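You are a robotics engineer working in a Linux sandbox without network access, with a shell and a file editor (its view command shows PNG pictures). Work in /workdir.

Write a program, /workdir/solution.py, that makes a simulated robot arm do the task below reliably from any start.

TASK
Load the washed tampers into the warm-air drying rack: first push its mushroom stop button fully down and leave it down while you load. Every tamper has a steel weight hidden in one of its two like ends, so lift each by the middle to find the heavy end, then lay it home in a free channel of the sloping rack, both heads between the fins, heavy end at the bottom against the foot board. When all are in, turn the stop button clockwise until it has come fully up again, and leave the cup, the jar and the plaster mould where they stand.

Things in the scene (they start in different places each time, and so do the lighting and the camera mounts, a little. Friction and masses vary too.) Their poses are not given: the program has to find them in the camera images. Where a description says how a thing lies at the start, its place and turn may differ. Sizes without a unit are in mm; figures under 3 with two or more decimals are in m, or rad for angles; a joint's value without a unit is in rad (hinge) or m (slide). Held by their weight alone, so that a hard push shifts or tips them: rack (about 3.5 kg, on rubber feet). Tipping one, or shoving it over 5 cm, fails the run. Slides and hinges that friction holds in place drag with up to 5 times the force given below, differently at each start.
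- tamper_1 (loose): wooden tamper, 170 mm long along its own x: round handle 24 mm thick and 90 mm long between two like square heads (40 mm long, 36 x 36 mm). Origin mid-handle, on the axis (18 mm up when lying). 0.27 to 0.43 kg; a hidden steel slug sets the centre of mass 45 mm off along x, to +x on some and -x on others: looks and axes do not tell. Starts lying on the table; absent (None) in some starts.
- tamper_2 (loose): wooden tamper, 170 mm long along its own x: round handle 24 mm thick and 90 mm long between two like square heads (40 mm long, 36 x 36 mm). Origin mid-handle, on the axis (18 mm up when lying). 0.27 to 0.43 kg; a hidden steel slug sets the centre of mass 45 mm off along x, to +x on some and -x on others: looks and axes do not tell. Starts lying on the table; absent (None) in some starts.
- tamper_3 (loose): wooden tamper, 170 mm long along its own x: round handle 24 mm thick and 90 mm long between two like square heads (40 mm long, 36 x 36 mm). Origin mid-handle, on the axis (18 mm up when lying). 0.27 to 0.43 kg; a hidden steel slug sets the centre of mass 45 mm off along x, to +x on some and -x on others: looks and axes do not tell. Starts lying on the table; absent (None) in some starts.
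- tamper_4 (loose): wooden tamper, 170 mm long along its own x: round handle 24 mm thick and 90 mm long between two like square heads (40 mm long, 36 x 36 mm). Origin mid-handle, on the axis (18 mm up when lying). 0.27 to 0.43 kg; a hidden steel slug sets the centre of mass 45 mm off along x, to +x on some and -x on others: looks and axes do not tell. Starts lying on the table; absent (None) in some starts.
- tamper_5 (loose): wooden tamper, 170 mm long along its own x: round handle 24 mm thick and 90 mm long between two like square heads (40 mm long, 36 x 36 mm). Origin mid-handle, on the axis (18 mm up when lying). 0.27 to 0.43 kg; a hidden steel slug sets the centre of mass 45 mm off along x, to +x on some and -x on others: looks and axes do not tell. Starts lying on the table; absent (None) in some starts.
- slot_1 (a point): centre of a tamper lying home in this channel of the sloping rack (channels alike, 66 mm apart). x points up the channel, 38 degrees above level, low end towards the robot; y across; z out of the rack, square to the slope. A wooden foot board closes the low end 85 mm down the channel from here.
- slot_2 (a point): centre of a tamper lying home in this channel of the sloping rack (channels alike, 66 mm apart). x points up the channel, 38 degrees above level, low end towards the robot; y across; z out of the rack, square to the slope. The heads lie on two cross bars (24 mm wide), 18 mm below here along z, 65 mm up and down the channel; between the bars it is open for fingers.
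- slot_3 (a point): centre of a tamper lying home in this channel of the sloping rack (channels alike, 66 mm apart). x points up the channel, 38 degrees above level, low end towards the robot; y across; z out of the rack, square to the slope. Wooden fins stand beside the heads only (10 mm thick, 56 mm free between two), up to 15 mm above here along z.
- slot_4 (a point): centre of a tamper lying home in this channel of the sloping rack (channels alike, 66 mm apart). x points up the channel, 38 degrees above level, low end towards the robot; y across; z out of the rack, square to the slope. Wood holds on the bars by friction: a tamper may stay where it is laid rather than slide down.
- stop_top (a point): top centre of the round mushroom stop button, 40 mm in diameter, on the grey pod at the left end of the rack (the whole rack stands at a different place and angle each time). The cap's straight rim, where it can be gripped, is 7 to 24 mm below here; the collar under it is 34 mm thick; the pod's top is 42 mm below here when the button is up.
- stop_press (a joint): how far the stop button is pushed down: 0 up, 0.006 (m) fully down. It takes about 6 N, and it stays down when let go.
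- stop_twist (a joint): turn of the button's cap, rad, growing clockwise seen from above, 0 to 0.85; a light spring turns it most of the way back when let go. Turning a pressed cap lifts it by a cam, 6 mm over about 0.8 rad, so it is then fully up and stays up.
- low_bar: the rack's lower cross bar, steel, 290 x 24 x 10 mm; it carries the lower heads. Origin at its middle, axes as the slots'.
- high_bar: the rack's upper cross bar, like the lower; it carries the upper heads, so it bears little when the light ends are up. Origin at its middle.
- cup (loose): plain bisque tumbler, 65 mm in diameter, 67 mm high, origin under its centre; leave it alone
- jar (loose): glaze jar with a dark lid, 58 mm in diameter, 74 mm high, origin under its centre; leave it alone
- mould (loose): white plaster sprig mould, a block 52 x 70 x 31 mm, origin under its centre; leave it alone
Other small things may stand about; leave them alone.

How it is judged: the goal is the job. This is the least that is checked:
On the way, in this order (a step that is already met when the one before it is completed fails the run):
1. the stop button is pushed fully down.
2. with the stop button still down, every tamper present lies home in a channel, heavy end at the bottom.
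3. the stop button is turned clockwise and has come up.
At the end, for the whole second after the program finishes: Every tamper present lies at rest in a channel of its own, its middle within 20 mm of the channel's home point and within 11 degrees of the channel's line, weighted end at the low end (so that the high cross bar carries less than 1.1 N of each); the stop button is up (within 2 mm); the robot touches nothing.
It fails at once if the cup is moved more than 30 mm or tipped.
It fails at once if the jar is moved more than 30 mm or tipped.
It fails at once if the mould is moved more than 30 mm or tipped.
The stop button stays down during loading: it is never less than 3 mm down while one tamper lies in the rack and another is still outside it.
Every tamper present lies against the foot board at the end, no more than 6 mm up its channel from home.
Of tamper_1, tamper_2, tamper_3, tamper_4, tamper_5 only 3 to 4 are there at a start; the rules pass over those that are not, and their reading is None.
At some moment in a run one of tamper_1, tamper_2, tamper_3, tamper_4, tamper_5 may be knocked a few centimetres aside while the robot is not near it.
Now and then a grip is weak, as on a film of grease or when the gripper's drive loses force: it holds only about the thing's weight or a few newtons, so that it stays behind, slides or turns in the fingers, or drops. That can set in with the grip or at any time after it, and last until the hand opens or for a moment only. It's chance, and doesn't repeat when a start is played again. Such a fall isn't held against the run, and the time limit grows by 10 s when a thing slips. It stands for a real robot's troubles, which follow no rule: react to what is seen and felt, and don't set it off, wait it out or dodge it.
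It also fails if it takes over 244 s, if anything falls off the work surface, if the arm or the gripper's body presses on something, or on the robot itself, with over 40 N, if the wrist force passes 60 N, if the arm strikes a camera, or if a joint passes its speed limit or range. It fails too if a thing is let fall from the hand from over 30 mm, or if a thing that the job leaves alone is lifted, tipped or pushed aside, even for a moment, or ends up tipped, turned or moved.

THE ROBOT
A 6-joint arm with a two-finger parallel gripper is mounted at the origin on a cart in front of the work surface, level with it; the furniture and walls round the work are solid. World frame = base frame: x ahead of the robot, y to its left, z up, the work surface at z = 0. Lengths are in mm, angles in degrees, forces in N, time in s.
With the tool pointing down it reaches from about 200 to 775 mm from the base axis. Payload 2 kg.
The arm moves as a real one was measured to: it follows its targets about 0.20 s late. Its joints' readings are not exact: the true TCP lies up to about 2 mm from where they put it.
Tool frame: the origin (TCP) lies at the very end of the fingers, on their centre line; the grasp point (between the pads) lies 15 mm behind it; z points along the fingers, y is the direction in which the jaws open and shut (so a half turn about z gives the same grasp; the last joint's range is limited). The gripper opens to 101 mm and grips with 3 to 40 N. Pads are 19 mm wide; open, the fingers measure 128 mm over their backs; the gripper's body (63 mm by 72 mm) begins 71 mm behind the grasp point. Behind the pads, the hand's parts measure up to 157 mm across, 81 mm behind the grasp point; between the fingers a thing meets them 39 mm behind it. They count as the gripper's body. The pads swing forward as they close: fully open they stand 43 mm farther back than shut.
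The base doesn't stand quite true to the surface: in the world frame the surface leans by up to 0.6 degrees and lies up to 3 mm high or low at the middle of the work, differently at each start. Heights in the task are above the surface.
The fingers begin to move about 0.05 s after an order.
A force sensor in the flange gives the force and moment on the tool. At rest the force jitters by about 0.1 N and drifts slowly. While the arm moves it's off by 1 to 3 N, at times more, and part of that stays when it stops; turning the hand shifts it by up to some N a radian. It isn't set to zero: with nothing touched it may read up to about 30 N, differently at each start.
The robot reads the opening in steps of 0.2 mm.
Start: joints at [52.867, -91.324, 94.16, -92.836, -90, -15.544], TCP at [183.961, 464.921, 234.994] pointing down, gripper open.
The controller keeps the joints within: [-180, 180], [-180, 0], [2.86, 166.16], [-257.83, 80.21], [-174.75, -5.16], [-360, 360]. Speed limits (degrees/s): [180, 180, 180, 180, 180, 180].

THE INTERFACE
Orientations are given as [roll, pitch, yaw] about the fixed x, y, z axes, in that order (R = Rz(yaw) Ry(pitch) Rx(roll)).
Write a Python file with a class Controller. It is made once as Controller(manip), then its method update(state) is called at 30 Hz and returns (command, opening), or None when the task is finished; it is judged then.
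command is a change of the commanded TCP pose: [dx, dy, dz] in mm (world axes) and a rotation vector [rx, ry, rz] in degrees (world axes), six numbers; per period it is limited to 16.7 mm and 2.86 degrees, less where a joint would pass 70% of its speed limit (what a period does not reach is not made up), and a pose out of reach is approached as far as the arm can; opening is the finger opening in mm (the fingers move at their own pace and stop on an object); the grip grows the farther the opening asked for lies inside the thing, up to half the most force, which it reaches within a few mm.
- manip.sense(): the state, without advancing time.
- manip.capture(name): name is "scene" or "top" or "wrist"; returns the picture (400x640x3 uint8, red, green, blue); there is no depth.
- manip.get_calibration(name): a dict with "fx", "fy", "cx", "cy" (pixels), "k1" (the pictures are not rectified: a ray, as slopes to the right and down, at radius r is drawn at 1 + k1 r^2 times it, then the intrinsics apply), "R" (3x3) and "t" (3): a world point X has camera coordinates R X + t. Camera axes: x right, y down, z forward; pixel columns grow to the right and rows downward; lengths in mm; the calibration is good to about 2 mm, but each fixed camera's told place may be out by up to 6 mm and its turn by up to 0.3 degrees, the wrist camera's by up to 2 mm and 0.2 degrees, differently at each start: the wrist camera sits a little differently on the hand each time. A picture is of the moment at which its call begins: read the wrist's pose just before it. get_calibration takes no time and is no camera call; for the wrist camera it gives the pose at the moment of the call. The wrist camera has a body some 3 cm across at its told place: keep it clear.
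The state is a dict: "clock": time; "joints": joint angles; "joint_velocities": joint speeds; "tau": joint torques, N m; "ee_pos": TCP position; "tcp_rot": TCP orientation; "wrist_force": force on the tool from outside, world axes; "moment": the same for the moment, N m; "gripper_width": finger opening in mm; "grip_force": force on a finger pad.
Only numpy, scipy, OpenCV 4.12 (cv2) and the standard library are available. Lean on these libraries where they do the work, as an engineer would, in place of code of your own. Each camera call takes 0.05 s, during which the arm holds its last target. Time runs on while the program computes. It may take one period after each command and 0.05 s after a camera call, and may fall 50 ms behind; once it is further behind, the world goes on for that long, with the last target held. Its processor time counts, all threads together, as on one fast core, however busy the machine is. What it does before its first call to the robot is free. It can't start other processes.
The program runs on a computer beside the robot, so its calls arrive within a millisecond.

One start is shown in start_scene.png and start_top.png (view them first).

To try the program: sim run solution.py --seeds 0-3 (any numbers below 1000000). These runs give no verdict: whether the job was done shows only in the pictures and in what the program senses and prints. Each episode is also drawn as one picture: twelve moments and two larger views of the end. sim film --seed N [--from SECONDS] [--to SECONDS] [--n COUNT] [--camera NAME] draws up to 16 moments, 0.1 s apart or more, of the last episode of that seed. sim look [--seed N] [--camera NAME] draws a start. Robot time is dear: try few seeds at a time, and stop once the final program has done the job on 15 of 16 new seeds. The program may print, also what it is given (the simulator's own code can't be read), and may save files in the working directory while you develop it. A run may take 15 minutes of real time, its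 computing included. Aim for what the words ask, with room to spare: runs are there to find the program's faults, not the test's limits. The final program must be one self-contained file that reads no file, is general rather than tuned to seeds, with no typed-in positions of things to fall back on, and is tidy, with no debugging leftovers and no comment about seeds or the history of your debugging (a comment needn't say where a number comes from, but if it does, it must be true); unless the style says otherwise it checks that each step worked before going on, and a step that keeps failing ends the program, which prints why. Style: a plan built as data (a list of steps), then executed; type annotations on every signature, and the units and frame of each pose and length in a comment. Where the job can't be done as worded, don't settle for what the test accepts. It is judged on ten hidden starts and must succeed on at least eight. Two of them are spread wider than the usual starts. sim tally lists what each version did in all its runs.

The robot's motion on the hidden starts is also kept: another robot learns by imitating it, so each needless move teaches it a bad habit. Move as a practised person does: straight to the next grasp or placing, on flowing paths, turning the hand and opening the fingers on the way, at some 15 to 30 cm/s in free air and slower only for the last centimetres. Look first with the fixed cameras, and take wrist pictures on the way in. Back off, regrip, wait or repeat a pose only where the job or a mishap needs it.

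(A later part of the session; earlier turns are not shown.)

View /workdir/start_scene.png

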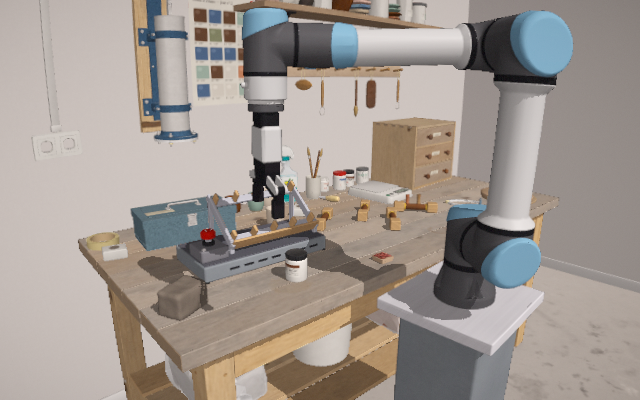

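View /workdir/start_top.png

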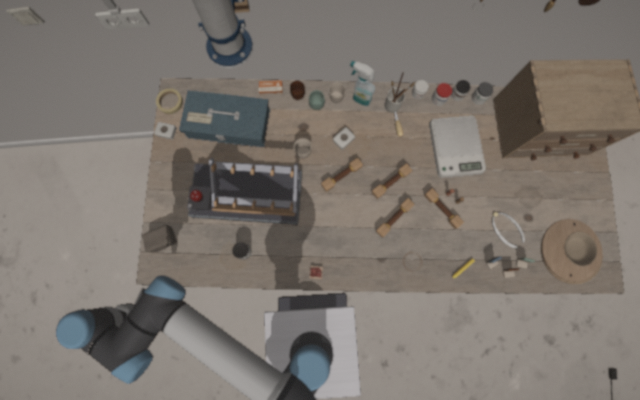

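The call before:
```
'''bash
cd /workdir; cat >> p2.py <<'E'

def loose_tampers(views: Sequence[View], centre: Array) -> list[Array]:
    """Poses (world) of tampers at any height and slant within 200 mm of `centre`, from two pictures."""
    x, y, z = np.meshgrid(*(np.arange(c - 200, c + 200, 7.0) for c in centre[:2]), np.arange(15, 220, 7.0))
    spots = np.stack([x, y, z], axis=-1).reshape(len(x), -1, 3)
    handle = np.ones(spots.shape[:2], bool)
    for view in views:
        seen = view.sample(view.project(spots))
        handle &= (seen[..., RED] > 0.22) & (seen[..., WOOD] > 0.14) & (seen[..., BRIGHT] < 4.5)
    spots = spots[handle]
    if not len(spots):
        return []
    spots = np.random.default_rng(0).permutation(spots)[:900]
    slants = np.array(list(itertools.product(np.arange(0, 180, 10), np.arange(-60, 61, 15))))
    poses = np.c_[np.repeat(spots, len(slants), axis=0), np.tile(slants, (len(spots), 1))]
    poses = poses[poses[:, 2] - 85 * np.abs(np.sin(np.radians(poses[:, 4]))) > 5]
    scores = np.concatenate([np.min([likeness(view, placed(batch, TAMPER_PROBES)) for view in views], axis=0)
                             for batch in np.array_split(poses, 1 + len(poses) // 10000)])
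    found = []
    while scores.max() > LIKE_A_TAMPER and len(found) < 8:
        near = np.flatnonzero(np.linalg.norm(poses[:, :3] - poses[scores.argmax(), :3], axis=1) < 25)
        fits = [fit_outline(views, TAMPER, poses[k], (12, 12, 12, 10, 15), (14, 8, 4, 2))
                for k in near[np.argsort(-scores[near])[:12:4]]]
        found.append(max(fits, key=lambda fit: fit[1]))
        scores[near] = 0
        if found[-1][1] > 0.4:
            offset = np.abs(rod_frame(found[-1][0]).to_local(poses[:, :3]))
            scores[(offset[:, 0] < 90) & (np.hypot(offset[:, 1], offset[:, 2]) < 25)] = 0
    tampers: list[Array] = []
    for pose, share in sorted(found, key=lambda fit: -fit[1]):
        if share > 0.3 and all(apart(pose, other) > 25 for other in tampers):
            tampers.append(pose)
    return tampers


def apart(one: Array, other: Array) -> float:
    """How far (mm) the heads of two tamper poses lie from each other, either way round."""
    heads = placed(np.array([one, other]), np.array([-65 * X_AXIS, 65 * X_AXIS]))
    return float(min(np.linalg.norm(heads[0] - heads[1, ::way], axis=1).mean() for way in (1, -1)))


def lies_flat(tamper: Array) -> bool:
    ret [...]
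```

View /workdir/m.png

View /workdir/m2.png

```text
seed 0: ran (55.08 s, 0.16 s of it while the program computed)
  peaks (forces smoothed over 0.04 s; joint_speed as a share of its limit): {'wrist_N': 28.82, 'joint_speed': 0.48}
  printed:
    key 4095
    32.8 s, load channel 3: the tamper had to be moved clear first
    all tampers are loaded and the stop button is up
seed 0 drawn, picture: /workdir/pics/film_15_0.png
1 run
0.0 fit_outline ([580.9, 210.3, 138.0, -11.7, 38.0], 0.79)
0.0 find_rack [580.9, 210.3, 138.0, -11.7, 38.0]
0.0 >press
1.9 fit_outline ([573.1, 209.4, 137.4, -11.8, 38.0], 0.65)
2.3 fit_outline ([576.2, 408.7, 126.7, 0.0, 0.0], 0.45)
2.3 cap_depth None
4.2 fit_outline ([574.1, 409.8, 120.4, 0.0, 0.0], 0.45)
4.2 cap_depth None
4.2 <press None
4.2 next_tamper [434.0, -54.0, 18.0, 37.5, 0.0]
4.2 >pick
6.4 fit_outline ([428.3, -56.3, 16.8, 33.5, -0.4], 0.80)
8.4 fit_outline ([0.8, 0.9, 13.4, 0.0, 1.6], 0.88)
8.4 measure_grip ([0.8, 0.9, 13.4, 0.0, 1.6], 0.88)
8.4 <pick -1
8.4 >carry
9.2 fit_outline ([1.3, 0.9, 13.2, 0.0, 1.3], 0.77)
9.2 measure_grip ([1.3, 0.9, 13.2, 0.0, 1.3], 0.77)
10.1 fit_outline ([0.9, 0.9, 13.4, 0.0, 2.0], 0.83)
10.1 measure_grip ([0.9, 0.9, 13.4, 0.0, 2.0], 0.83)
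10.4 fit_outline ([1.2, 0.9, 13.2, 0.0, 1.7], 0.96)
10.4 measure_grip ([1.2, 0.9, 13.2, 0.0, 1.7], 0.96)
10.4 fit_outline ([575.0, 210.1, 135.2, -11.8, 38.0], 0.82)
10.4 <carry None
10.4 >lay
11.0 >feel
11.4 <feel True
11.4 >feel
12.2 <feel True
12.8 fit_outline ([574.8, 209.8, 135.2, -11.9, 38.0], 0.83)
12.8 fit_outline ([-0.1, 98.8, 0.0, -0.1, 0.1], 0.82)
12.8 seat_of -0.06
12.8 <lay None
12.8 next_tamper [542.0, -186.0, 18.0, 112.5, 0.0]
12.8 >pick
15.2 fit_outline ([538.6, -178.7, 17.7, 110.7, 0.1], 0.67)
17.1 fit_outline ([0.4, 1.2, 13.4, 0.0, -0.1], 0.79)
17.1 measure_grip ([0.4, 1.2, 13.4, 0.0, -0.1], 0.79)
17.1 <pick -1
17.1 >carry
17.9 fit_outline ([-1.7, 0.8, 13.6, 0.0, 3.1], 0.30)
17.9 measure_grip ([-1.7, 0.8, 13.6, 0.0, 3.1], 0.30)
18.8 fit_outline ([-1.5, 0.6, 13.9, 0.0, 16.2], 0.48)
18.8 measure_grip ([-1.5, 0.6, 13.9, 0.0, 16.2], 0.48)
19.3 fit_outline ([-0.3, 0.7, 14.0, 0.0, 18.4], 0.89)
19.3 measure_grip ([-0.3, 0.7, 14.0, 0.0, 18.4], 0.89)
19.3 fit_outline ([575.4, 210.6, 135.9, -11.8, 38.0], 0.86)
19.3 <carry None
19.3 >lay
20.0 >feel
20.3 <feel True
20.3 >feel
21.1 <feel True
21.8 fit_outline ([574.9, 210.0, 136.5, -11.8, 38.0], 0.84)
21.8 fit_outline ([-1.0, 32.9, -0.1, -0.2, -0.1], 0.85)
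21.8 seat_of -1.03
21.8 <lay None
21.8 next_tamper [392.0, -264.0, 18.0, 37.5, 0.0]
21.8 >pick
24.2 fit_outline ([387.5, -266.5, 15.7, 37.3, 0.2], 0.69)
24.4 >move_to_clear_place
27.8 fit_outline ([0.0, 0.0, 10.0, 0.0, -60.0], 0.00)
27.8 fit_outline ([0.0, 0.0, 10.0, 0.0, -45.0], 0.00)
27.8 fit_outline ([0.0, -0.6, 10.1, 0.0, -28.2], 0.00)
27.8 fit_outline ([-0.0, -0.5, 10.0, 0.0, -13.4], 0.02)
27.8 fit_outline ([-0.0, 0.4, 10.2, 0.0, 9.1], 0.04)
27.8 fit_outline ([-0.0, 0.5, 10.1, 0.0, 19.6], 0.11)
27.8 fit_outline ([-0.1, 0.2, 10.0, 0.0, 27.5], 0.07)
27.8 fit_outline ([-1.2, 2.1, 9.8, 0.0, 45.1], 0.05)
27.8 fit_outline ([0.0, 0.0, 10.0, 0.0, 60.2], 0.04)
27.8 fit_outline ([20.0, 0.0, 10.0, 0.0, -60.0], 0.00)
27.8 fit_outline ([20.0, 0.0, 10.0, 0.0, -45.0], 0.00)
27.8 fit_outline ([20.0, 0.0, 10.0, 0.0, -30.0], 0.00)
27.8 fit_outline ([20.0, 0.0, 10.0, 0.0, -15.0], 0.00)
27.8 fit_outline ([20.0, 0.0, 10.0, 0.0, 0.0], 0.00)
27.8 fit_outline ([20.0, 0.0, 10.0, 0.0, 15.0], 0.00)
27.8 fit_outline ([20.1, -0.1, 9.9, 0.0, 24.4], 0.04)
27.8 fit_outline ([20.0, 0.2, 9.9, 0.0, 43.0], 0.04)
27.8 fit_outline ([21.6, 1.2, 10.3, 0.0, 58.3], 0.28)
27.8 fit_outline ([-20.7, -0.1, 10.1, 0.0, -67.5], 0.27)
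27.8 fit_outline ([-20.0, -0.4, 10.0, 0.0, -43.9], 0.00)
27.8 fit_outline ([-20.0, -2.5, 10.3, 0.0, -23.2], 0.02)
27.8 fit_outline ([-20.0, -1.7, 10.2, 0.0, -9.5], 0.05)
27.8 fit_outline ([-20.1, -0.8, 10.2, 0.0, 7.6], 0.09)
27.8 fit_outline ([-19.6, 0.6, 10.2, 0.0, 23.8], 0.22)
27.8 fit_outline ([-19.0, 0.9, 10.2, 0.0, 32.6], 0.31)
27.8 fit_outline ([-17.5, 0.8, 8.8, 0.0, 44.9], 0.70)
27.8 measure_grip ([-17.5, 0.8, 8.8, 0.0, 44.9], 0.70)
27.8 >set_down
30.8 >feel
31.6 <feel True
32.8 <set_down None
32.8 <move_to_clear_place None
32.8 next_tamper [380.0, -384.0, 18.0, 52.5, 0.0]
32.8 >pick
34.5 fit_outline ([379.5, -383.0, 15.4, 53.8, 0.1], 0.68)
36.5 fit_outline ([0.4, 0.8, 13.8, 0.0, -12.4], 0.88)
36.5 measure_grip ([0.4, 0.8, 13.8, 0.0, -12.4], 0.88)
36.5 <pick 1
36.5 >carry
37.3 fit_outline ([0.4, 0.8, 13.6, 0.0, -12.6], 0.90)
37.3 measure_grip ([0.4, 0.8, 13.6, 0.0, -12.6], 0.90)
38.1 fit_outline ([0.4, 0.7, 13.6, 0.0, -11.4], 0.80)
38.1 measure_grip ([0.4, 0.7, 13.6, 0.0, -11.4], 0.80)
38.9 fit_outline ([0.9, 0.8, 13.5, 0.0, -10.6], 0.78)
38.9 measure_grip ([0.9, 0.8, 13.5, 0.0, -10.6], 0.78)
39.2 fit_outline ([0.9, 0.8, 13.4, 0.0, -10.1], 0.82)
39.2 measure_grip ([0.9, 0.8, 13.4, 0.0, -10.1], 0.82)
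39.2 fit_outline ([577.6, 211.2, 138.5, -11.8, 38.0], 0.78)
39.2 <carry None
39.2 >lay
39.7 >feel
40.2 <feel True
40.2 >feel
41.1 <feel True
41.7 fit_outline ([577.6, 211.4, 138.3, -11.9, 38.0], 0.88)
41.7 fit_outline ([-0.1, -33.4, -0.1, 0.2, 0.1], 0.59)
41.7 seat_of -0.09
41.7 <lay None
41.7 next_tamper [434.0, -60.0, 18.0, 37.5, 0.0]
41.7 >pick
43.1 fit_outline ([430.7, -55.1, 15.8, 33.3, -0.3], 0.58)
45.1 fit_outline ([0.9, 0.5, 13.1, 0.0, -35.2], 0.86)
45.1 measure_grip ([0.9, 0.5, 13.1, 0.0, -35.2], 0.86)
45.1 <pick 1
45.1 >carry
45.9 fit_outline ([0.9, 0.7, 12.9, 0.0, -35.9], 0.84)
45.9 measure_grip ([0.9, 0.7, 12.9, 0.0, -35.9], 0.84)
46.3 fit_outline ([0.4, 0.6, 12.9, 0.0, -35.0], 0.70)
46.3 measure_grip ([0.4, 0.6, 12.9, 0.0, -35.0], 0.70)
46.3 fit_outline ([578.3, 210.6, 138.4, -11.8, 38.0], 0.90)
46.3 <carry None
46.3 >lay
46.8 >feel
47.4 <feel True
47.4 >feel
48.3 <feel True
48.9 fit_outline ([578.5, 210.8, 138.0, -11.7, 38.0], 0.93)
48.9 fit_outline ([-5.6, -99.2, 0.1, 0.1, -0.2], 0.68)
48.9 seat_of -5.64
48.9 <lay None
48.9 >release
50.4 fit_outline ([580.4, 412.3, 122.5, 0.0, 0.0, 0.0], 0.46)
53.7 fit_outline ([578.7, 408.4, 123.9, 0.0, 0.0], 0.50)
53.7 cap_depth None
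53.7 <release None
```

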